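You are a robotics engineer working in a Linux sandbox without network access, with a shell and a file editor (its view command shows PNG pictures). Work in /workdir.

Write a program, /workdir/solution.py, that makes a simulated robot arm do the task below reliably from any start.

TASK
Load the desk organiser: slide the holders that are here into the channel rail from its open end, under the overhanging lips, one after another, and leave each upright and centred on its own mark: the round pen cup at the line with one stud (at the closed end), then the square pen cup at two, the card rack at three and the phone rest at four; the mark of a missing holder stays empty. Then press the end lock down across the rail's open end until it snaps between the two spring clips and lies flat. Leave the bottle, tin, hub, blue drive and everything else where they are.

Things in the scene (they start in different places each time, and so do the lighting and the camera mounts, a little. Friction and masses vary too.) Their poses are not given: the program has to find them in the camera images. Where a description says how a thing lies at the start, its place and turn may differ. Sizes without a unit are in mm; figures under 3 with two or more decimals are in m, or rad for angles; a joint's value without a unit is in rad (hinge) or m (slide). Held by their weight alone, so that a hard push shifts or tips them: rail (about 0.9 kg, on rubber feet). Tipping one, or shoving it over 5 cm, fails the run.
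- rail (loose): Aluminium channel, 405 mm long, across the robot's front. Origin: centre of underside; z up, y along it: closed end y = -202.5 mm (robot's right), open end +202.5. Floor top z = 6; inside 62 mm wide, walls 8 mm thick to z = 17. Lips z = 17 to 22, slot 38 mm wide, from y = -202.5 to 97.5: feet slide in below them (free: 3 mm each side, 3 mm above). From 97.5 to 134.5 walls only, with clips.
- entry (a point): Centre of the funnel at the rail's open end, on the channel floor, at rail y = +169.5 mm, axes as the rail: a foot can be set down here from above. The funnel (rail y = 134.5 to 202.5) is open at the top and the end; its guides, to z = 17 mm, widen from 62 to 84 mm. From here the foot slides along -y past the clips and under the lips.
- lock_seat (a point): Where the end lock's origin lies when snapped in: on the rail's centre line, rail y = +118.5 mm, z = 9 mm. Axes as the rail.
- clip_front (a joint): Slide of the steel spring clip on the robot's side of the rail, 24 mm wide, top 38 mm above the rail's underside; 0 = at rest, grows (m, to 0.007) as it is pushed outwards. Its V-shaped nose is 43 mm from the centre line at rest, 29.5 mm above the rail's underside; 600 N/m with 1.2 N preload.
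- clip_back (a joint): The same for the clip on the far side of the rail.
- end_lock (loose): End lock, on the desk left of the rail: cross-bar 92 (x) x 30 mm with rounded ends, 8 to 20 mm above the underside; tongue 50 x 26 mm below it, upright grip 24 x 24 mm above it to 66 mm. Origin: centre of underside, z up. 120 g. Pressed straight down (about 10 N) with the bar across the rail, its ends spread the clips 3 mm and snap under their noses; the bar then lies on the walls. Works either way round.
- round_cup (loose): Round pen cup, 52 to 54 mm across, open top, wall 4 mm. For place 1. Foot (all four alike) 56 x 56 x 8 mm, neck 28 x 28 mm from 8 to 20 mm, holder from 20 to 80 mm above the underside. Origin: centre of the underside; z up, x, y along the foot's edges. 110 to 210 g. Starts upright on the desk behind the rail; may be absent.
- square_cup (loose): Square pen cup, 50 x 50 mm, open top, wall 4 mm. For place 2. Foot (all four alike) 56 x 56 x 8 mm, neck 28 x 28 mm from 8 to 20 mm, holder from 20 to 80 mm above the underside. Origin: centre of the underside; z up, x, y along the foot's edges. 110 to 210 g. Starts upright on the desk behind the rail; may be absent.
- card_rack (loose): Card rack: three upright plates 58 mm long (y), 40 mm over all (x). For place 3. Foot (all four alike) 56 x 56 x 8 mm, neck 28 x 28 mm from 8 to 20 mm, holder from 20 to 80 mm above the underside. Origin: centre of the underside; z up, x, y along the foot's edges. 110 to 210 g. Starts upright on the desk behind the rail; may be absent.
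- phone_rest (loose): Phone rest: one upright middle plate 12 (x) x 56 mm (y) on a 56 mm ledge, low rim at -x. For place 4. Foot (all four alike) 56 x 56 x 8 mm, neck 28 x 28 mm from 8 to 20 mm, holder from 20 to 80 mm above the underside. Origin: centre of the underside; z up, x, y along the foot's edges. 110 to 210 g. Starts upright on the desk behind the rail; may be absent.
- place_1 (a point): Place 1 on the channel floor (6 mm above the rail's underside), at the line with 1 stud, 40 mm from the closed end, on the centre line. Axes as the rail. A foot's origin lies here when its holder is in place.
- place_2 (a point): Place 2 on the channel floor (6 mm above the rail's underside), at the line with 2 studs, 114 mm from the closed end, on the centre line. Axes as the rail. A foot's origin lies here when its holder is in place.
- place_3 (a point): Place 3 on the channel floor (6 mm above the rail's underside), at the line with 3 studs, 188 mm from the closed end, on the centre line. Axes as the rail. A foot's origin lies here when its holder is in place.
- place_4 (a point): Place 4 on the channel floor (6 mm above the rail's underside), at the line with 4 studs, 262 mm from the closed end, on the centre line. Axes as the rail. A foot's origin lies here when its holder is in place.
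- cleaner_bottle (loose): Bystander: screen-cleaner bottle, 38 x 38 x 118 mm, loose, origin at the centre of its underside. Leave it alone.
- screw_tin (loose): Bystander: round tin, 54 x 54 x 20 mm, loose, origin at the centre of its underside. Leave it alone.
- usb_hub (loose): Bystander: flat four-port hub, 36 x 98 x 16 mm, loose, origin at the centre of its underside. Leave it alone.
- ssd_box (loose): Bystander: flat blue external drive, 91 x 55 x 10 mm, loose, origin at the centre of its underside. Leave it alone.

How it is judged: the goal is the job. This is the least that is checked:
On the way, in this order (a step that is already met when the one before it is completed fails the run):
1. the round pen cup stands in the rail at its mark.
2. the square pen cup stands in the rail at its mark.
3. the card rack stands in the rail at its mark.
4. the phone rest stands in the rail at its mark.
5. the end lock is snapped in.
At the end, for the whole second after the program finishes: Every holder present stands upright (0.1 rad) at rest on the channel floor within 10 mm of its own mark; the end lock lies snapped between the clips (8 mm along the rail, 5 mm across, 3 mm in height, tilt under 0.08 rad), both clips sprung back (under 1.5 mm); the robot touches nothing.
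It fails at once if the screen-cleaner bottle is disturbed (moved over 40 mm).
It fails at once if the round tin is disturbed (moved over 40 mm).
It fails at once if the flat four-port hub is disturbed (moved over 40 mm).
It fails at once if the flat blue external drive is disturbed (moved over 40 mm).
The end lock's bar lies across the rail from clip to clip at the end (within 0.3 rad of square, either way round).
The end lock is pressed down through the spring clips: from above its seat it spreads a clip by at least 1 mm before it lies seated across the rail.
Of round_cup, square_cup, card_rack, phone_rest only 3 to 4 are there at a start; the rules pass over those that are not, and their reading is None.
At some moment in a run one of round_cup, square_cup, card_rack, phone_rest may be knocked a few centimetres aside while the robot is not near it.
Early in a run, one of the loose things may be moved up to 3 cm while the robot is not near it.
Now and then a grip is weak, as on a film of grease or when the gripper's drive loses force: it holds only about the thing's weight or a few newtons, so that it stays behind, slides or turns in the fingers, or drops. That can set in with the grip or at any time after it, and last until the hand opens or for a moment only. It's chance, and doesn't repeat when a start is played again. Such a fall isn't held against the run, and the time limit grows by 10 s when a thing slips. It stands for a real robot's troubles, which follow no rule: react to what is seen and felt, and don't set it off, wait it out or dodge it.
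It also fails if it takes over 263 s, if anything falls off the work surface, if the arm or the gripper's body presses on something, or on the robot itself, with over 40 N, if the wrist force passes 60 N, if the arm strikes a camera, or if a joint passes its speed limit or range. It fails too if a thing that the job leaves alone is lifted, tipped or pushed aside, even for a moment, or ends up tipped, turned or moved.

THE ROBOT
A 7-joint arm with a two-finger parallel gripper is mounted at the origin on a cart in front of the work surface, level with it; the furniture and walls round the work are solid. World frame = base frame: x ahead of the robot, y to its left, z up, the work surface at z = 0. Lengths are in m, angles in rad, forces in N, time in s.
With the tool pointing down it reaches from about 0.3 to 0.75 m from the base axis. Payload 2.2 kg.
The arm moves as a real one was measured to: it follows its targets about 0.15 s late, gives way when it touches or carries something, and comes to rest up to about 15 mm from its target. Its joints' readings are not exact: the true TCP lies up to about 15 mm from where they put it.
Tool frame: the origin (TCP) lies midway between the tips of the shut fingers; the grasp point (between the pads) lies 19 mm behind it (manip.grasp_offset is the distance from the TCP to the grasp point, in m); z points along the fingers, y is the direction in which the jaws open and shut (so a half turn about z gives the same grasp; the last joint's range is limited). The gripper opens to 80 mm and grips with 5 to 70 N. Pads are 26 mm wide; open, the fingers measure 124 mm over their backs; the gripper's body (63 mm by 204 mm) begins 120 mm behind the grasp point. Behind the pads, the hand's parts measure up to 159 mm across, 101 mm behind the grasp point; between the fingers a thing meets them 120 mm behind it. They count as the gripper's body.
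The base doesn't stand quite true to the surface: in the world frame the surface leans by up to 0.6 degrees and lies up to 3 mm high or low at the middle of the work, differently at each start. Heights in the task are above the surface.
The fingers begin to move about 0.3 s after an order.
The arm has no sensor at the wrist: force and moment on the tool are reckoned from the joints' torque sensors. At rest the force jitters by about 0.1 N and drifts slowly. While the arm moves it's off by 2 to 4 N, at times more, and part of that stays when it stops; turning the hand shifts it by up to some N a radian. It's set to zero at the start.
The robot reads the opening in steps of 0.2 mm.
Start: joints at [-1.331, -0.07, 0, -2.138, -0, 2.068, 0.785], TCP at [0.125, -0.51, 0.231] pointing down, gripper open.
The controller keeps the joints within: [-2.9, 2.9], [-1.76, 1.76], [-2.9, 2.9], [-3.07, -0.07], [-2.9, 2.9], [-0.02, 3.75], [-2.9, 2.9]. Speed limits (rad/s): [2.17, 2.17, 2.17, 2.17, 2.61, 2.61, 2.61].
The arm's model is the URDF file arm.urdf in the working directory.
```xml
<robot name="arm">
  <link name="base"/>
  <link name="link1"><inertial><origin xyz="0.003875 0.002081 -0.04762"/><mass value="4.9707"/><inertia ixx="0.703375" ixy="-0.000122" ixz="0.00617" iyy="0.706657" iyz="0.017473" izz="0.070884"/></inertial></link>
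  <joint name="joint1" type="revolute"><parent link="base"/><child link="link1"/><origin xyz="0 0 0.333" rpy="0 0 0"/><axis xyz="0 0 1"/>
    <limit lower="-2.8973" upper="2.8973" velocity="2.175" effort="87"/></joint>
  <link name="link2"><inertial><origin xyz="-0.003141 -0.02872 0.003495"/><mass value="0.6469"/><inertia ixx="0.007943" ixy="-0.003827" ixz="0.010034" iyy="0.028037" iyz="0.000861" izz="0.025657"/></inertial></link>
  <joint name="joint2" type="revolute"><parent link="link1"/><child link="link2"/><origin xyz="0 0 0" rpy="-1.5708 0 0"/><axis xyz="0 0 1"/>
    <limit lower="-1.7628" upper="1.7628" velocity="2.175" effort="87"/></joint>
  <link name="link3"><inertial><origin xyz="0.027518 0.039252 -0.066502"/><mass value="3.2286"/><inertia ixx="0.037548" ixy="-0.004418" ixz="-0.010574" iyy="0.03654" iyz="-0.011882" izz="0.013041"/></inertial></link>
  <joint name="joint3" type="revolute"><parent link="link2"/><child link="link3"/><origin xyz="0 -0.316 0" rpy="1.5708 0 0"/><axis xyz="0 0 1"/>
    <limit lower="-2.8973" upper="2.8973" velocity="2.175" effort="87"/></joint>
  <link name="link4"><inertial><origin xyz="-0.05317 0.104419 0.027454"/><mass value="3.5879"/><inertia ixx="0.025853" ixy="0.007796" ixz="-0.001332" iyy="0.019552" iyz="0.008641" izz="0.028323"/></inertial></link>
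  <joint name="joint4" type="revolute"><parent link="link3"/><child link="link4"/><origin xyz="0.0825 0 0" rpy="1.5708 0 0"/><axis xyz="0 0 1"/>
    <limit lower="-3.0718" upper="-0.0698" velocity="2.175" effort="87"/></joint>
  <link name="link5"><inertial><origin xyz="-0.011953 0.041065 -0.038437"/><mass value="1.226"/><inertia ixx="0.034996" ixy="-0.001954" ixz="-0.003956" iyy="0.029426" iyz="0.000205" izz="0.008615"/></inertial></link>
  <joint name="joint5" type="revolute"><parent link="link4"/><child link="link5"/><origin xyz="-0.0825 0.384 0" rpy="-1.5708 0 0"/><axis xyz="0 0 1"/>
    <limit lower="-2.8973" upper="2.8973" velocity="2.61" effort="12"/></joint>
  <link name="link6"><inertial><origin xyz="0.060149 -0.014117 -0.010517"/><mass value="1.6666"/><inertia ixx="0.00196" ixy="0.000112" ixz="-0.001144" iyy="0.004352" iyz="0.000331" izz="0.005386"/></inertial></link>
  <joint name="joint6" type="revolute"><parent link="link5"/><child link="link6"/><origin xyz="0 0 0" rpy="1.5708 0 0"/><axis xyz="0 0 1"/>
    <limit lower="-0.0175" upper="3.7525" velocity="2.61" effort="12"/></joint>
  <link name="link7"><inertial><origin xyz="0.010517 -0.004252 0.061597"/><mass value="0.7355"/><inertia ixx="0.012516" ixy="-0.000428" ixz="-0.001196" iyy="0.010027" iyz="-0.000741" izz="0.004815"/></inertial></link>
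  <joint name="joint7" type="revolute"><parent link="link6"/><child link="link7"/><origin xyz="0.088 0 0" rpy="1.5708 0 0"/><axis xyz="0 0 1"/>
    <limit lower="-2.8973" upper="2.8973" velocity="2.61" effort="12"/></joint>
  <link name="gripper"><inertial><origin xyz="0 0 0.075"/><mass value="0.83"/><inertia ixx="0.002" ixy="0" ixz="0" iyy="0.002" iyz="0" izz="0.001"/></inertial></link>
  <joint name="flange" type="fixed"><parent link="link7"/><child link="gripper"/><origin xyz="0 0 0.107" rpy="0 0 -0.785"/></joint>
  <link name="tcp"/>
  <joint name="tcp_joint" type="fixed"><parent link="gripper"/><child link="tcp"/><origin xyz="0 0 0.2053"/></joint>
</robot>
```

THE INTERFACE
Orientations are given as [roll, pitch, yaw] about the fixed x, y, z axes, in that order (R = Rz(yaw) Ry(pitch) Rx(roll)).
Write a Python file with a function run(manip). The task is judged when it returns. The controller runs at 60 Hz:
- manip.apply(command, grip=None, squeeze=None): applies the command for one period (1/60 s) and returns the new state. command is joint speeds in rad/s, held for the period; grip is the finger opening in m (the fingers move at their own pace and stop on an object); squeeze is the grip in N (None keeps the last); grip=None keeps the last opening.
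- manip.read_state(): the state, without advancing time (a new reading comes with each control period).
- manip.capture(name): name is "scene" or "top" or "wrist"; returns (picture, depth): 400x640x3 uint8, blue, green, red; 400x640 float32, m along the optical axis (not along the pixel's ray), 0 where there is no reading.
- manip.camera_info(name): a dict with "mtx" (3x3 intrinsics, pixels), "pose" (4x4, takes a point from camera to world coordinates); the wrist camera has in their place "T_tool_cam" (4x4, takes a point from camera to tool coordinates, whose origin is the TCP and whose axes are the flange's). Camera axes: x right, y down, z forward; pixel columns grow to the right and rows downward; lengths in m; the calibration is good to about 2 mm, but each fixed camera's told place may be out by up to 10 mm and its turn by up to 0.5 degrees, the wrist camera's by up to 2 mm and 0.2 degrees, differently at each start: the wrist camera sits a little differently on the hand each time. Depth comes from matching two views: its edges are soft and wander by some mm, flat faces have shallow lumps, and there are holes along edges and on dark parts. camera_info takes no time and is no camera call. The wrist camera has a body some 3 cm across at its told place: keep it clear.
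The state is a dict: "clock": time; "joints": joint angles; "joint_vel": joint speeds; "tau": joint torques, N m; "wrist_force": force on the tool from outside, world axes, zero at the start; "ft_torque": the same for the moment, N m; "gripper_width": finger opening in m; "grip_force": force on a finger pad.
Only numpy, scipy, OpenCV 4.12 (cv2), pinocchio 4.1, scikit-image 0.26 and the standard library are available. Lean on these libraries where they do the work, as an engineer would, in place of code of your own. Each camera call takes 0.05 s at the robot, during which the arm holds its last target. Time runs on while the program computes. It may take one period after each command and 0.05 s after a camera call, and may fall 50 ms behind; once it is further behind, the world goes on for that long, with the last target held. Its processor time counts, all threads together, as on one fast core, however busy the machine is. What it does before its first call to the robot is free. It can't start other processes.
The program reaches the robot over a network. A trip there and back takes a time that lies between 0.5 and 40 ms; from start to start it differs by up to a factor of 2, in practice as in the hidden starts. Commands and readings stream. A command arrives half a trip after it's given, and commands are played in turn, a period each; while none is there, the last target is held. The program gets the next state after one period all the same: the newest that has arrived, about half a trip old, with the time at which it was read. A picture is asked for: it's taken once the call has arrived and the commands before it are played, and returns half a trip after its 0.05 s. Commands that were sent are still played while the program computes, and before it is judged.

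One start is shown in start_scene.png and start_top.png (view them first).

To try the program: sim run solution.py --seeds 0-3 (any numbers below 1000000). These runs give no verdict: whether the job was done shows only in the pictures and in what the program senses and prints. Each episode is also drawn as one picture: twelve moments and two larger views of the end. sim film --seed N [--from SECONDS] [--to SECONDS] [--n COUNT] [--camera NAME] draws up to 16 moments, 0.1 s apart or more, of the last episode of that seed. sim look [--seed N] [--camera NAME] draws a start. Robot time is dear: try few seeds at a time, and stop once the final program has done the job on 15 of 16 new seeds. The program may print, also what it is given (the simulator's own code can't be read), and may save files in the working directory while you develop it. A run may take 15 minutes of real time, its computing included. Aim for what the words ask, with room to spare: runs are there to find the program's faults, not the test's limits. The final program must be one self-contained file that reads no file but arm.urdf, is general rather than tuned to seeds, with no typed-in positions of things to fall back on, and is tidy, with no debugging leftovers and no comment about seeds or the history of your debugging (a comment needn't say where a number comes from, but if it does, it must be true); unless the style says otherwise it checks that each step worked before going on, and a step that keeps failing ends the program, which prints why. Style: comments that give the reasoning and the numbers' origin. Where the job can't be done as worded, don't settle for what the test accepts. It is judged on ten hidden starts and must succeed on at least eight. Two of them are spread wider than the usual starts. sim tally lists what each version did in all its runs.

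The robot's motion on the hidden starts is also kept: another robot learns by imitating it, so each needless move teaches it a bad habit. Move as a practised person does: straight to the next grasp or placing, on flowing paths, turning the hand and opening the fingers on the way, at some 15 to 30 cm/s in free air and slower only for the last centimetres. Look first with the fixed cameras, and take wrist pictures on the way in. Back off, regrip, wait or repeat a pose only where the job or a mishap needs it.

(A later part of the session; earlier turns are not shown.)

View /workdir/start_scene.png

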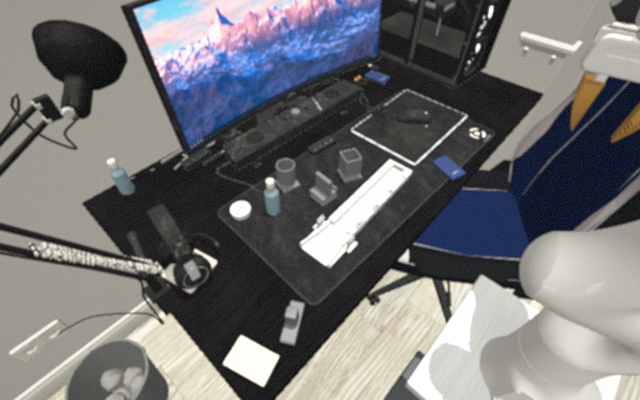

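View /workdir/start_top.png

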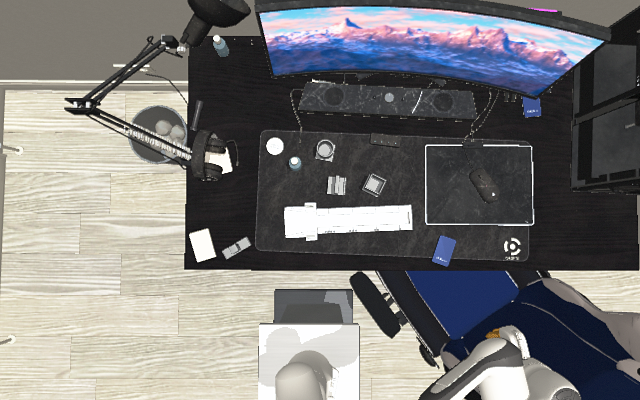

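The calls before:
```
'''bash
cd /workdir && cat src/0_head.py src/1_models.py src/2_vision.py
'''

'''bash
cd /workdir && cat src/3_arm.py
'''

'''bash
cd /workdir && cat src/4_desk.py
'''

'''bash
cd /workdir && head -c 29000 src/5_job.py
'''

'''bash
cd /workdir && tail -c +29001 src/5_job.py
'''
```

```text
"""Load the desk organiser: slide the holders into the rail, then snap the end lock in.

The fixed cameras say what is on the desk and roughly where.  They and the arm's joint readings
are each out by a centimetre or more, while a foot has 3 mm of play in the channel, so all fine
work rests on the wrist camera: it sees the rail and the thing in the hand in the same picture,
and its own errors cancel.  Poses come from fitting models of the parts to the depth pictures
(the colour pictures are full of hard shadows).

Poses are 4x4 matrices in the frame that the joint readings give; lengths in m unless marked mm.
"""
import cv2
import numpy as np
import pinocchio as pin
from scipy.linalg import block_diag

cv2.setNumThreads(1)        # processor time counts for all threads together

MM = 1e-3
UP = np.array([0.0, 0.0, 1.0])


class Mishap(Exception):
    """A step did not work; look again and retry."""


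class GiveUp(Exception):
    """The job cannot go on."""


def pose(xyz=(0, 0, 0), rot=None):
    T = np.eye(4)
    T[:3, 3] = xyz
    if rot is not None:
        T[:3, :3] = rot
    return T


def turn(axis, angle):
    return pin.exp3(np.eye(3)["xyz".index(axis)] * float(angle))


def inv(T):
    return pose(-T[:3, :3].T @ T[:3, 3], T[:3, :3].T)


def adjoint(T):
    return pin.SE3(T).action


def carry(T, points):
    return points @ T[:3, :3].T + T[:3, 3]


def wrap(angle, period=2 * np.pi):
    return (angle + period / 2) % period - period / 2


def heading(T):
    return np.arctan2(T[1, 0], T[0, 0])


def lean(T):
    """Angle between a frame's z axis and the vertical."""
    return np.arccos(np.clip(T[2, 2], -1, 1))


def swing(a, b):
    """The shortest rotation that takes direction a to direction b."""
    return pin.Quaternion.FromTwoVectors(np.array(a, float), np.array(b, float)).matrix()


# ----------------------------------------------------------------------------- shapes of the parts

def box(x, y, z, yaw=0.0):
    """A box given by its (from, to) ranges in mm, then turned about the part's z axis."""
    low, high = np.array([x, y, z], float).T * MM
    return pose(rot=turn("z", yaw)) @ pose((low + high) / 2), (high - low) / 2


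def centred(dx, dy, z):
    return box((-dx / 2, dx / 2), (-dy / 2, dy / 2), z)


def both_sides(x, y, z):
    return [box(x, y, z), box((-x[1], -x[0]), y, z)]


def ring(across, sides, z):
    """The 4 mm wall of a cup."""
    half = across / 2 * np.tan(np.pi / sides)
    return [box((across / 2 - 4, across / 2), (-half, half), z, 2 * np.pi * k / sides)
            for k in range(sides)]


class Shape:
    """A part as a union of boxes: its faces (for fitting) and points on them (for checking)."""

    def __init__(self, boxes, hollow=False):
        faces, dots, normals = [], [], []
        for frame, half in boxes:
            for axis in range(3):
                for side in (-1, 1):
                    order = [(axis + 1) % 3, (axis + 2) % 3, axis]
                    axes = frame[:3, order].T * side
                    centre = frame[:3, 3] + axes[2] * half[axis]
                    size = half[order[:2]]
                    counts = np.ceil(size / (0.8 * MM)).astype(int)
                    u, v = np.meshgrid(*[((np.arange(n) + 0.5) * 2 / n - 1) * s
                                         for n, s in zip(counts, size)])
                    grid = centre + np.c_[u.ravel(), v.ravel()] @ axes[:2]
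                    outside = grid + 0.3 * MM * axes[2]
                    bare = ~np.any([(np.abs(carry(inv(f), outside)) < h + 0.1 * MM).all(1)
                                    for f, h in boxes], axis=0)
                    if bare.mean() > 0.05:
                        faces.append((centre, axes, np.r_[size, 0]))
                        dots.append(grid[bare])
                        normals.append(np.tile(axes[2], (bare.sum(), 1)))
        self.centres, self.axes, self.sizes = map(np.array, zip(*faces))
        self.dots = np.vstack(dots)
        some = np.random.default_rng(0).permutation(len(self.dots))[:2500]
        self.probes, self.probe_normals = self.dots[some], np.vstack(normals)[some]
        self.low, self.high = self.dots.min(0), self.dots.max(0)
        self.middle = (self.low + self.high) / 2
        # Other things can be within a hollow part's outline, so it claims only its very boxes.
        self.boxes, self.hollow = boxes, hollow

    def contains(self, T, points, margin):
        """Which of the points belong to the part when it is at pose T."""
        p = carry(inv(T), points)
        inside = ((p > self.low - margin) & (p < self.high + margin)).all(1)
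        if self.hollow:
            inside[inside] = np.any([(np.abs(carry(inv(frame), p[inside])) < half + margin).all(1)
                                     for frame, half in self.boxes], axis=0)
        return inside


def funnel_guide(side):
    slant = np.arctan2(11, 68)
    frame = pose(np.array([side * 39.5, 168.5, 11.5]) * MM, turn("z", -side * slant))
    return frame, np.array([3, 34, 5.5]) * MM


# Sizes are the task's; those it leaves out (cup floors, plate and ledge thickness, the rail's base
# plates and end wall) were measured in wrist-camera point clouds.
FOOT = [centred(56, 56, (0, 8)), centred(28, 28, (8, 20))]
SHAPES = {
    "rail": Shape([centred(78, 405, (0, 6)), box((-48, 48), (134.5, 202.5), (0, 6)),
                   box((-60, 60), (101, 136), (0, 6)), box((-31, 31), (-202.5, -194.5), (6, 22)),
                   *both_sides((31, 39), (-202.5, 134.5), (6, 17)),
                   *both_sides((19, 39), (-202.5, 97.5), (17, 22)),
                   *both_sides((48, 51), (106.5, 130.5), (6, 38)),
                   *both_sides((44, 48), (106.5, 130.5), (27, 32)),
                   *both_sides((46, 48), (106.5, 130.5), (32, 35)),
                   funnel_guide(-1), funnel_guide(1)], hollow=True),
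    "round cup": Shape(FOOT + ring(52, 32, (20, 80)) + [centred(40, 40, (20, 26))]),
    "square cup": Shape(FOOT + ring(50, 4, (20, 80)) + [centred(50, 50, (20, 24))]),
    "card rack": Shape(FOOT + [centred(40, 58, (20, 28)), centred(6, 58, (28, 80)),
                               *both_sides((14, 20), (-29, 29), (28, 80))]),
    # Without its low rim: which side that is on is hard to see, and does not matter.
    "phone rest": Shape(FOOT + [centred(56, 56, (20, 28)), centred(12, 56, (28, 80))]),
    "end lock": Shape([centred(50, 26, (0, 8)), centred(90, 30, (8, 20)),
                       centred(24, 24, (20, 66))]),
}
RAIL, LOCK = "rail", "end lock"
HOLDERS = ["round cup", "square cup", "card rack", "phone rest"]
# The smallest turn about z after which a part looks the same.
SYMMETRY = {"round cup": np.pi / 2, "square cup": np.pi / 2, "card rack": np.pi,
            "phone rest": np.pi, LOCK: np.pi}


# --------------------------------------------------------------------------------------- vision

class View:
    """One depth picture as a cloud of points."""

    def __init__(self, depth, mtx, camera, noise):
        self.mtx, self.noise = mtx, noise
        # A pixel on a soft edge lies in mid-air between two surfaces: give it to the nearer of
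        # them, which leaves the outline where it was.
        kernel = np.ones((3, 3), np.uint8)
        far = cv2.dilate(depth, kernel)
        near = cv2.erode(np.where(depth > 0, depth, np.float32(9)), kernel)
        edge = (far - near > 0.03 * depth) & (depth > 0)
        self.depth = np.where(edge, np.where(depth - near < far - depth, near, far), depth)
        self.edge = cv2.dilate(edge.astype(np.uint8), kernel) > 0
        self.usable = self.depth > 0
        u = (np.arange(depth.shape[1], dtype=np.float32) - np.float32(mtx[0, 2])) / np.float32(mtx[0, 0])
        v = (np.arange(depth.shape[0], dtype=np.float32) - np.float32(mtx[1, 2])) / np.float32(mtx[1, 1])
        self.local = cv2.merge([self.depth * u, self.depth * v[:, None], self.depth])
        self.camera = camera

    def seen_from(self, frame, window=np.s_[:, :]):
        return cv2.transform(np.ascontiguousarray(self.local[window]), (inv(frame) @ self.camera)[:3])

    def points(self, stride=1):
        window = np.s_[::stride, ::stride]
        return self.seen_from(np.eye(4), window)[self.usable[window]]

    def hide_fingers(self, tool, width, inset):
        """Mark the fingers, and `inset` of the gap inside each, as no part of the scene."""
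        x, y, z = cv2.split(self.seen_from(tool))
        y = np.abs(y) - np.float32(width / 2)
        finger = (np.abs(x) < 17 * MM) & (z < 3 * MM) & (y > -inset) & (y < 10 * MM - 0.5 * z)
        finger = (finger | ((z < -0.08) & (np.abs(x) < 0.04) & (y < 0.07))) & self.usable
        self.usable &= cv2.dilate(finger.astype(np.uint8), np.ones((5, 5), np.uint8)) == 0

    def project(self, points):
        """Row, column and depth of world points, and which of them fall in the picture."""
        p = carry(inv(self.camera), points)
        uv = np.rint(p[:, :2] / np.maximum(p[:, 2:], 0.01) * np.diag(self.mtx)[:2] + self.mtx[:2, 2])
        size = np.array(self.depth.shape[::-1])
        inside = ((uv >= 0) & (uv < size)).all(1)
        col, row = np.clip(uv, 0, size - 1).astype(int).T
        return row, col, p[:, 2], inside

    def around(self, shape, T, margin):
        """The points in a part's padded bounding box, and which of them lie by an edge."""
        corners = np.stack(np.meshgrid(*zip(shape.low - margin, shape.high + margin)), -1)
        row, col, _, _ = self.project(carry(T, corners.reshape(-1, 3)))
        window = np.s_[row.min():row.max() + 1, col.min():col.max() + 1]
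        p = self.seen_from(T, window)
        keep = (cv2.inRange(p, shape.low - margin, shape.high + margin) > 0) & self.usable[window]
        return carry(T, p[keep]), self.edge[window][keep]

    def support(self, shape, T, slack=None):
        """How many of a part's probe points the picture confirms at this pose, and their share of
        those it could confirm.  Hidden ones count neither way; seeing through one counts against."""
        probes = carry(T, shape.probes)
        rays = self.camera[:3, 3] - probes
        facing = ((shape.probe_normals @ T[:3, :3].T) * rays).sum(1) > 0.15 * np.linalg.norm(rays, axis=1)
        row, col, depth, inside = self.project(probes[facing])
        beyond = (self.depth[row, col] - depth)[inside & self.usable[row, col]]
        slack = slack or 3 * MM + 3 * self.noise
        confirmed = (np.abs(beyond) < slack).sum()
        return confirmed, confirmed / max((beyond > -slack).sum(), 1)


def fit_plane(points, start):
    """The frame (z up) of the plane most of the points lie on, from a first guess of its height."""
    A, coef = np.c_[points[:, :2], np.ones(len(points))], np.array([0, 0, start])
    for band in np.array([20, 10, 6, 4, 3]) * MM:
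        on = np.abs(A @ coef - points[:, 2]) < band
        coef = np.linalg.lstsq(A[on], points[on, 2], rcond=None)[0]
    return pose((0, 0, coef[2]), swing(UP, np.r_[-coef[:2], 1]))


def fit(shape, view, T, reach, others=(), floor=None, tilt_weight=0.0, count=900):
    """Refine a part's pose by iterated closest points, from a guess up to `reach` out.

    Points below the frame `floor` and on the `others` (shape, pose) are left out.
    Returns the pose and its covariance (shift, turn) in the part's own frame."""
    points, by_edge = view.around(shape, T, reach)
    keep = np.ones(len(points), bool)
    if floor is not None:
        keep &= (points - floor[:3, 3]) @ floor[:3, 2] > 3 * MM + view.noise
    # Outlines fix the position sideways but hold few of the points, so they get half the sample.
    picked = np.concatenate([group[np.random.default_rng(0).permutation(len(group))[:count // 2]]
                             for group in map(np.flatnonzero, (keep & by_edge, keep & ~by_edge))])
    points = points[picked]
    for other, at in others:
        points = points[~other.contains(at, points, 1.5 * MM + 2 * view.noise)]
    if len(points) < 40:
        return T, np.eye(6)

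    pivot = pose(carry(inv(T), points).mean(0))
    tilted = np.zeros(6)
    for scale in np.r_[np.geomspace(reach / 2, 1.5 * view.noise, 7), [1.5 * view.noise] * 5]:
        to_part = inv(T)
        p, eye = carry(to_part, points), carry(to_part, view.camera[:3, 3])
        front = ((eye - shape.centres) * shape.axes[:, 2]).sum(1) > 0
        axes, sizes = shape.axes[front], shape.sizes[front].ravel().astype(np.float32)
        # Every point in every face's frame; what sticks out of the face is the residual.
        origins = np.einsum("fij,fj->fi", axes, shape.centres[front]).ravel()
        local = (p @ axes.reshape(-1, 3).T - origins).astype(np.float32)
        gaps = (local - np.minimum(np.maximum(local, -sizes), sizes)).reshape(len(p), -1, 3)
        squares = gaps[..., 0] ** 2 + gaps[..., 1] ** 2 + gaps[..., 2] ** 2
        face, index = squares.argmin(1), np.arange(len(p))
        weight = 1 / (1 + squares[index, face] / (2 * scale) ** 2) ** 2
        gap = gaps[index, face]
        who, axis = np.nonzero(gap)
        n = axes[face[who], axis]
        J = np.c_[n, np.cross(p[who] - pivot[:3, 3], n)]
        # The damping keeps a direction the picture says nothing about where it was.
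        prior = np.array([0, 0, 0, 1, 1, 0]) * tilt_weight
        H, damping = J.T * weight[who] @ J, np.diag([1, 1, 1, 1e-3, 1e-3, 1e-3])
        step = np.linalg.solve(H + damping + np.diag(prior), J.T @ (weight[who] * gap[who, axis]) - prior * tilted)
        tilted += step
        T = T @ pivot @ pose(step[:3], pin.exp3(step[3:])) @ inv(pivot)
    # Neighbouring pixels err together, so the points are worth less than their number; the
    # constant part is the scatter seen between fits of a rail that stood still.
    spread = (4 * view.noise) ** 2 * np.linalg.inv(H + 1e-3 * damping)
    spread += np.diag([0.3 * MM] * 3 + [0.002] * 3) ** 2
    return T, adjoint(pivot) @ spread @ adjoint(pivot).T


CELL = 3 * MM


def splat(points, corner, size):
    """The greatest height in each cell of a grid; -1 where there is no point."""
    grid = np.full(size, -1, np.float32)
    cell = np.floor((points[:, :2] - corner) / CELL).astype(int)
    inside = ((cell >= 0) & (cell < size)).all(1)
    np.maximum.at(grid, tuple(cell[inside].T), points[inside, 2].astype(np.float32))
    return grid


def soften(grid):
    return cv2.GaussianBlur(grid, (0, 0), 0.9)


def templates(name, postures, yaws):
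    """A part resting on the desk, seen from above: (pose about the middle, heights, footprint)."""
    shape, made = SHAPES[name], []
    for posture in postures:
        for yaw in yaws:
            T = pose(rot=turn("z", yaw) @ posture) @ pose(-shape.middle)
            T[2, 3] -= carry(T, shape.dots)[:, 2].min()
            dots = carry(T, shape.dots)
            half = np.ceil(np.abs(dots[:, :2]).max(0) / CELL).astype(int) + 3
            grid = splat(dots, -half * CELL, 2 * half)
            footprint = cv2.dilate((grid > 0).astype(np.float32), np.ones((5, 5), np.uint8))
            made.append((T, soften(np.maximum(grid, 0)), footprint))
    return made


ON_A_SIDE = [turn("x", np.pi / 2) @ turn("z", k * np.pi / 2) for k in range(4)]
UPRIGHT = {name: templates(name, [np.eye(3)], np.arange(0, period - 0.01, np.pi / 18))
           for name, period in SYMMETRY.items()}
LYING = {name: templates(name, ON_A_SIDE[:round(period / (np.pi / 2))], np.arange(24) * np.pi / 12)
         for name, period in SYMMETRY.items()}
# The rail lies across the robot's front with its open end to the left, give or take 40 degrees.
UPRIGHT[RAIL] = templates(RAIL, [np.eye(3)], np.radians(np.arange(-40, 41, 2.5)))


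class HeightMap:
    """Points as heights over the desk, in which parts are looked for by their templates."""

    def __init__(self, points, desk, low, high):
        self.desk, self.corner = desk, np.array(low)
        grid = splat(carry(inv(desk), points), self.corner,
                     np.ceil((np.array(high) - low) / CELL).astype(int))
        known = (grid > -1).astype(np.float32)
        cover = soften(known)
        self.known = (cover > 0.3).astype(np.float32)
        self.heights = soften(np.clip(grid, -5 * MM, 0.15) * known) / np.maximum(cover, 0.3) * self.known

    def cell(self, xy):
        return np.rint((np.asarray(xy) - self.corner) / CELL).astype(int)

    def erase(self, shape, T):
        """Take away what a part that has been accounted for contributes."""
        dots = carry(inv(self.desk) @ T, shape.dots)
        own = cv2.dilate(splat(dots, self.corner, self.heights.shape), np.ones((5, 5), np.uint8))
        self.heights[self.heights < own + 6 * MM] = 0

    def misfit(self, shape, T):
        """As in `search`, for a part in any pose."""
        grid = splat(carry(inv(self.desk) @ T, shape.dots), self.corner, self.heights.shape)
        model = soften(np.maximum(grid, 0))
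        footprint = cv2.dilate((grid > -1).astype(np.float32), np.ones((5, 5), np.uint8)) * self.known
        return ((self.heights - model) ** 2 * footprint).sum() / max((model ** 2 * footprint).sum(), 1e-9)

    def erase_beyond(self, radius):
        base = carry(inv(self.desk), np.zeros(3))[:2]
        cells = np.moveaxis(np.indices(self.heights.shape), 0, -1)
        self.heights[np.linalg.norm(self.corner + cells * CELL - base, axis=-1) > radius] = 0

    def search(self, choices, xy, radius, ceiling=1.0):
        """The best of the templates within `radius` of a place: (misfit, pose).

        The misfit is the squared height error over the template's own squared height: near 0 for
        the right part, 1 for bare desk.  Anything above `ceiling` is taken as bare desk."""
        pad = max(max(t.shape) for _, t, _ in choices) // 2 + int(radius / CELL) + 1
        start = np.maximum(self.cell(xy) - pad, 0)
        window = tuple(slice(a, b) for a, b in zip(start, np.maximum(self.cell(xy) + pad, 0)))
        heights, known = self.heights[window], self.known[window]
        heights = heights * (heights < ceiling)
        best = (np.inf, None)
        for T, model, footprint in choices:
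            if np.less(heights.shape, model.shape).any():
                continue
            expected, common, found = (cv2.matchTemplate(a, b, cv2.TM_CCORR) for a, b in (
                (known, model ** 2), (heights, model), (heights ** 2, footprint)))
            # What is hidden costs a little, so that a part is not "found" where nothing is seen.
            whole = (model ** 2).sum()
            misfit = (expected - 2 * common + found + 0.1 * (whole - expected)) / (0.9 * expected + 0.1 * whole)
            x, y = (self.corner[k] + (start[k] + model.shape[k] / 2 + np.arange(misfit.shape[k])) * CELL
                    for k in (0, 1))
            misfit[np.hypot(x[:, None] - xy[0], y - xy[1]) > radius] = np.inf
            i, j = np.unravel_index(misfit.argmin(), misfit.shape)
            if misfit[i, j] < best[0]:
                best = (misfit[i, j], self.desk @ pose((x[i], y[j], 0)) @ T)
        return best

    def foot_turned(self, T):
        """A round cup's pose, turned to match the four corners of the foot that show around it."""
        centre = carry(inv(self.desk), T[:3, 3])[:2]
        cells = np.argwhere((self.known > 0) & (self.heights < 12 * MM))
        d = self.corner + (cells + 0.5) * CELL - centre
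        near = np.abs(np.hypot(*d.T) - 35 * MM) < 4 * MM
        if near.sum() < 15:
            return T
        angle = 4 * np.arctan2(d[near, 1], d[near, 0])
        a, b, _ = np.linalg.lstsq(np.c_[np.cos(angle), np.sin(angle), np.ones(len(angle))],
                                  self.heights[tuple(cells[near].T)], rcond=None)[0]
        corner = np.arctan2(b, a) / 4
        return T @ pose(rot=turn("z", wrap(corner + np.pi / 4 - heading(T), np.pi / 2)))
```

```text
# ------------------------------------------------------------------------------------------ arm

DT = 1 / 60
ROBOT = pin.buildModelFromUrdf("arm.urdf")
ROBOT_DATA = ROBOT.createData()
TCP, FLANGE = ROBOT.getFrameId("tcp"), ROBOT.getFrameId("gripper")
Q_LOW, Q_HIGH = ROBOT.lowerPositionLimit + 0.12, ROBOT.upperPositionLimit - 0.12

# The arm behaves as springs and dampers on the joints and on the flange, plus dry friction and a
# small error in its weight compensation.  These figures were fitted to a logged free-air motion.
K_JOINT = np.diag([40.0, 30, 50, 25, 35, 25, 10])
D_JOINT = np.diag([5.3, 6.6, 6.3, 5.5, 3.3, 2.0, 1.2])
K_FLANGE = np.diag([750.0, 750, 750, 15, 15, 15])
D_FLANGE = np.diag([33.0, 33, 33, 1.9, 1.9, 1.9])
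FRICTION = np.array([0.99, 1.57, 0.80, 0.73, 0.93, 0.89, 0.37])
TORQUE_BIAS = np.array([-0.14, -0.74, -0.20, 0.32, 0.0, 0.0, -0.04])
DEAD_TIME = 0.078

FREE_SPEED = 0.28           # m/s in free air
TURN_SPEED = 1.4            # rad/s for any joint, well within every limit
FULL_OPENING = 80 * MM
FINGER_DELAY = 0.3          # s from an order to the fingers' moving
FINGER_SPEED = 0.1          # m/s, measured
SQUEEZE = 45.0              # N; the parts are rigid, and a firm grip keeps them from turning
RAMP = 0.45                 # s to get up to speed


def tool_pose(q):
    pin.framesForwardKinematics(ROBOT, ROBOT_DATA, q)
    return ROBOT_DATA.oMf[TCP].homogeneous


def jacobian(q, frame=TCP):
    return pin.computeFrameJacobian(ROBOT, ROBOT_DATA, q, frame, pin.LOCAL_WORLD_ALIGNED)


def to_pose(c):
    """Hand coordinates (x, y, z, yaw, tilt about x, tilt about y) as a pose."""
    return pose(c[:3], pin.exp3(np.array([c[4], c[5], 0.0])) @ turn("z", c[3]) @ turn("x", np.pi))


def to_coords(T):
    """The reverse, with the yaw that leaves the last joint nearest the middle of its range."""
    tilt = swing(-UP, T[:3, 2])
    middle = np.arctan2(T[1, 3], T[0, 3]) + np.pi / 4
    yaw = middle + wrap(heading(tilt.T @ T[:3, :3]) - middle)
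    return np.r_[T[:3, 3], yaw, pin.log3(tilt)[:2]]


def solve_joints(q, T, steps=2):
    """Damped Newton steps towards a tool pose.  Joint 3 is moved only as a last resort: each
    joint that need not move is one whose friction cannot spoil the path."""
    ease = np.array([1, 1, 0.003, 1, 1, 1, 1])
    for _ in range(steps):
        now, J = tool_pose(q), jacobian(q)
        error = np.r_[T[:3, 3] - now[:3, 3], pin.log3(T[:3, :3] @ now[:3, :3].T)]
        q = q + ease * (J.T @ np.linalg.solve(J * ease @ J.T + 1e-5 * np.eye(6), error))
        q = np.clip(q, Q_LOW, Q_HIGH)
    return q


def joint_path(q, *stops):
    """The joints at six points on each straight way between sets of hand coordinates, and whether
    the arm can follow.  The elbow must neither be all but straight nor fold the arm onto itself."""
    path, miss = [q], 0.0
    for start, end in zip(stops, stops[1:]):
        for share in np.linspace(0, 1, 7)[1:]:
            T = to_pose(start + share * (end - start))
            path.append(solve_joints(path[-1], T, 3))
            miss = max(miss, np.abs(tool_pose(path[-1]) - T).max())
    path = np.array(path)
    return path, miss < 3 * MM and -2.9 < path[1:, 3].min() and path[1:, 3].max() < -0.75


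def progress(t, duration):
    """Share of a stroke done after t: smooth ramps at both ends, even speed between."""
    ramp = min(RAMP, duration / 2)

    def ramped(t):
        u = min(max(t / ramp, 0.0), 1.0)
        return ramp * (u ** 3 - u ** 4 / 2) + max(t - ramp, 0.0)

    return (ramped(t) - ramped(t - duration + ramp)) / (duration - ramp)


def stroke_time(distance, speed=FREE_SPEED):
    """Duration of a stroke; short ones never reach the speed, and keep the acceleration."""
    cruise = abs(distance) / speed
    return cruise + RAMP if cruise > RAMP else max(2 * np.sqrt(cruise * RAMP), 0.3)


X, Y, Z, YAW = 0, 1, 2, 3
ALL = [0, 1, 2, 3, 4, 5]
LEVEL = [0, 1, 3, 4, 5]     # everything but the height


class Arm:
    """Moves the hand along a sum of overlapping strokes.

    Rise, travel and descent overlap into one arc, and a correction from a new picture is just one
    more small stroke on top, so the hand never has to stop to change its mind."""

    def __init__(self, manip):
        self.manip = manip
        self.state = manip.read_state()
        self.target = self.state["joints"].copy()       # where the controller is pulling
        self.q = self.target.copy()                     # where the joints ought to be
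        self.offsets = np.zeros(7)                      # true joint angles less their readings
        self.speed = np.zeros(7)
        self.base = to_coords(tool_pose(self.q))
        self.strokes = []
        self.t = 0.0
        self.rate, self.braking = 1.0, 0.0              # pace along the path, and how fast it falls
        self.history = [(self.state["clock"], np.r_[self.q, self.speed])]
        self.rub = np.zeros(7)
        self.trim = np.zeros(7)
        self.load = np.zeros(3)                         # force the hand is asked to exert
        self.yielding = False                           # in contact: do not fight the error
        self.opening = FULL_OPENING
        self.force = np.zeros(3)
        self.lag = np.zeros(3)                          # how far the hand is behind its path
        self.lead = 0.0

    @property
    def tool(self):
        return tool_pose(self.state["joints"] + self.offsets)

    @property
    def width(self):
        return self.state["gripper_width"]

    @property
    def goal(self):
        return self.base + sum(delta for _, _, delta in self.strokes)

    @property
    def time_left(self):
        return max([start + duration - self.t for start, duration, _ in self.strokes], default=0.0)

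    def coords(self, ahead=0.0):
        return self.base + sum(delta * progress(self.t + ahead - start, duration)
                               for start, duration, delta in self.strokes)

    def shift(self, delta, duration, delay=0.0):
        self.strokes.append((self.t + delay, duration, delta))

    def aim(self, goal, duration, delay=0.0, axes=ALL):
        """Add the stroke that makes the given axes end at `goal`."""
        delta = np.zeros(6)
        delta[axes] = (goal - self.goal)[axes]
        self.shift(delta, duration, delay)

    def tick(self):
        """One control period."""
        self.rate = max(self.rate - self.braking * DT, 0.0)
        self.t += DT * self.rate
        for stroke in [s for s in self.strokes if s[0] + s[1] <= self.t]:
            self.base = self.base + stroke[2]
        self.strokes = [s for s in self.strokes if s[0] + s[1] > self.t]
        self.q = q = solve_joints(self.q, to_pose(self.coords()))
        h = 0.04
        early, late = (solve_joints(q, to_pose(self.coords(k * h * self.rate - self.braking * h * h / 2)))
                       for k in (-1, 1))
        self.speed = speed = (late - early) / (2 * h)
        accel = (late - 2 * q + early) / h ** 2

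        # Readings are compared with what was wanted a dead time before them.
        times, past = zip(*self.history)
        wanted = [np.interp(self.state["clock"] - DEAD_TIME, times, row) for row in np.transpose(past)]
        error, drift = np.reshape(wanted, (2, 7)) - (self.state["joints"], self.state["joint_vel"])

        # Place the target so that the springs supply just the torque this motion needs.  Friction
        # is met in the direction a joint should move, or of its error when it is all but still;
        # slightly less than all of it, so that this alone can never drive a joint past its place.
        J = jacobian(q, FLANGE)
        K, D = K_JOINT + J.T @ K_FLANGE @ J, D_JOINT + J.T @ D_FLANGE @ J
        wish = np.tanh((speed + 0.04 * accel + 8 * error) / 0.015)
        self.rub += 0.3 * (0.9 * FRICTION * wish - self.rub)
        if not self.yielding:
            self.trim = np.clip(self.trim + 2.0 * DT * K @ error, -FRICTION, FRICTION)
        # The error is fed back as it will be a dead time later, or the delay would make it ring.
        torque = (D @ speed + pin.crba(ROBOT, ROBOT_DATA, q) @ accel + self.rub + self.trim
                  + 0.4 * K @ (error + 0.1 * drift) + TORQUE_BIAS + jacobian(q)[:3].T @ self.load)
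        target = np.clip(q - self.offsets + self.lead * speed + np.linalg.solve(K, torque),
                         Q_LOW - 0.07, Q_HIGH + 0.07)
        limit = 0.85 * ROBOT.velocityLimit
        command = np.clip((target - self.target) / DT, -limit, limit)
        self.target = self.target + command * DT
        self.state = self.manip.apply(command, grip=self.opening, squeeze=SQUEEZE)
        self.history = self.history[-15:] + [(self.state["clock"], np.r_[q - self.offsets, speed])]
        self.lead /= 2
        self.lag = jacobian(q)[:3] @ error
        self.force += 0.15 * (self.state["wrist_force"] - self.force)   # it is noisy under way

    def run(self, duration, watch=None):
        end = self.t + duration
        while self.t < end:
            self.tick()
            if watch:
                watch()

    def finish(self, watch=None):
        self.run(self.time_left + DEAD_TIME, watch)

    def brake(self):
        """Slow down along the path and drop what is left of it."""
        self.braking = 5.0
        while self.strokes and self.rate > 0:
            self.tick()
        self.base, self.strokes, self.rate, self.braking = self.coords(), [], 1.0, 0.0

    def capture(self, camera):
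        """Take a depth picture under way.  Returns it, with the joints and opening it was taken at.

        The target stands still during the call, so it is sent half that time ahead beforehand and
        catches up afterwards, which the arm's inertia smooths into an even motion."""
        if self.strokes:
            for self.lead in (0.011, 0.022, 0.033):
                self.tick()
        before = self.state
        depth = self.manip.capture(camera)[1]
        self.state = after = self.manip.read_state()
        gap = after["clock"] - before["clock"]
        self.t += min(gap, 0.1)
        self.lead = -0.022
        # The picture dates from the start of the call's 0.05 s.
        share = 1 - 0.048 / max(gap, 0.048)
        return depth, *(before[key] + share * (after[key] - before[key]) for key in ("joints", "gripper_width"))

    def recalibrate(self, offsets):
        """Adopt new joint offsets.  The path is shifted with them, so nothing moves."""
        change, self.offsets = offsets - self.offsets, offsets.copy()
        moved = to_coords(tool_pose(self.q + change)) - to_coords(tool_pose(self.q))
        moved[YAW] = wrap(moved[YAW])
        self.base = self.base + moved
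        self.q = self.q + change

    def grip(self, opening):
        self.opening = float(np.clip(opening, 0, FULL_OPENING))


class HandEye:
    """A Kalman filter for the joints' offsets, the wrist camera's mount and the rail's pose.

    Uncorrected, the offsets bend a slide along the rail by about 3 % of its length, several times
    the foot's play.  The rail is the landmark that shows them: it must come out at the same place
    from wherever the wrist camera looks."""

    def __init__(self, mount, rail):
        self.offsets, self.mount, self.rail = np.zeros(7), mount, rail
        # From the tolerances in the task: 15 mm at the tool, 2 mm and 0.2 degrees for the mount,
        # and some centimetres for what the fixed cameras said.
        self.P = np.diag([0.012] * 7 + [1.5 * MM] * 3 + [0.003] * 3 + [0.03] * 3 + [0.03] * 3) ** 2
        self.sightings = 0

    def camera(self, joints):
        return tool_pose(joints + self.offsets) @ self.mount

    def update(self, joints, speed, seen, spread, touched):
        """Take in the rail's pose `seen` through self.camera(joints)."""
        J = pin.computeFrameJacobian(ROBOT, ROBOT_DATA, joints + self.offsets, TCP, pin.WORLD)
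        J = adjoint(inv(self.rail)) @ J
        H = np.c_[-J, -adjoint(inv(self.rail) @ self.camera(joints)), np.eye(6)]
        surprise = pin.log6(inv(self.rail) @ seen).vector
        blur = J @ speed * 0.004                        # the picture's time is good to some 4 ms
        noise = spread + np.outer(blur, blur)

        def loosen(by):
            self.P += block_diag(np.zeros((13, 13)), np.diag([by, by, 0, 0, 0, 5 * by]) ** 2)

        loosen(0.4 * MM if touched else 0.1 * MM)
        if surprise @ np.linalg.solve(H @ self.P @ H.T + noise, surprise) > 30:
            loosen(20 * MM)                             # no error of the arm's explains it: it moved
        gain = self.P @ H.T @ np.linalg.inv(H @ self.P @ H.T + noise)
        step = gain @ surprise
        self.P = self.P - gain @ H @ self.P
        self.P = (self.P + self.P.T) / 2
        self.offsets = self.offsets + step[:7]
        self.mount = self.mount @ pin.exp6(step[7:13]).homogeneous
        self.rail = self.rail @ pin.exp6(step[13:]).homogeneous
        self.sightings += 1
```

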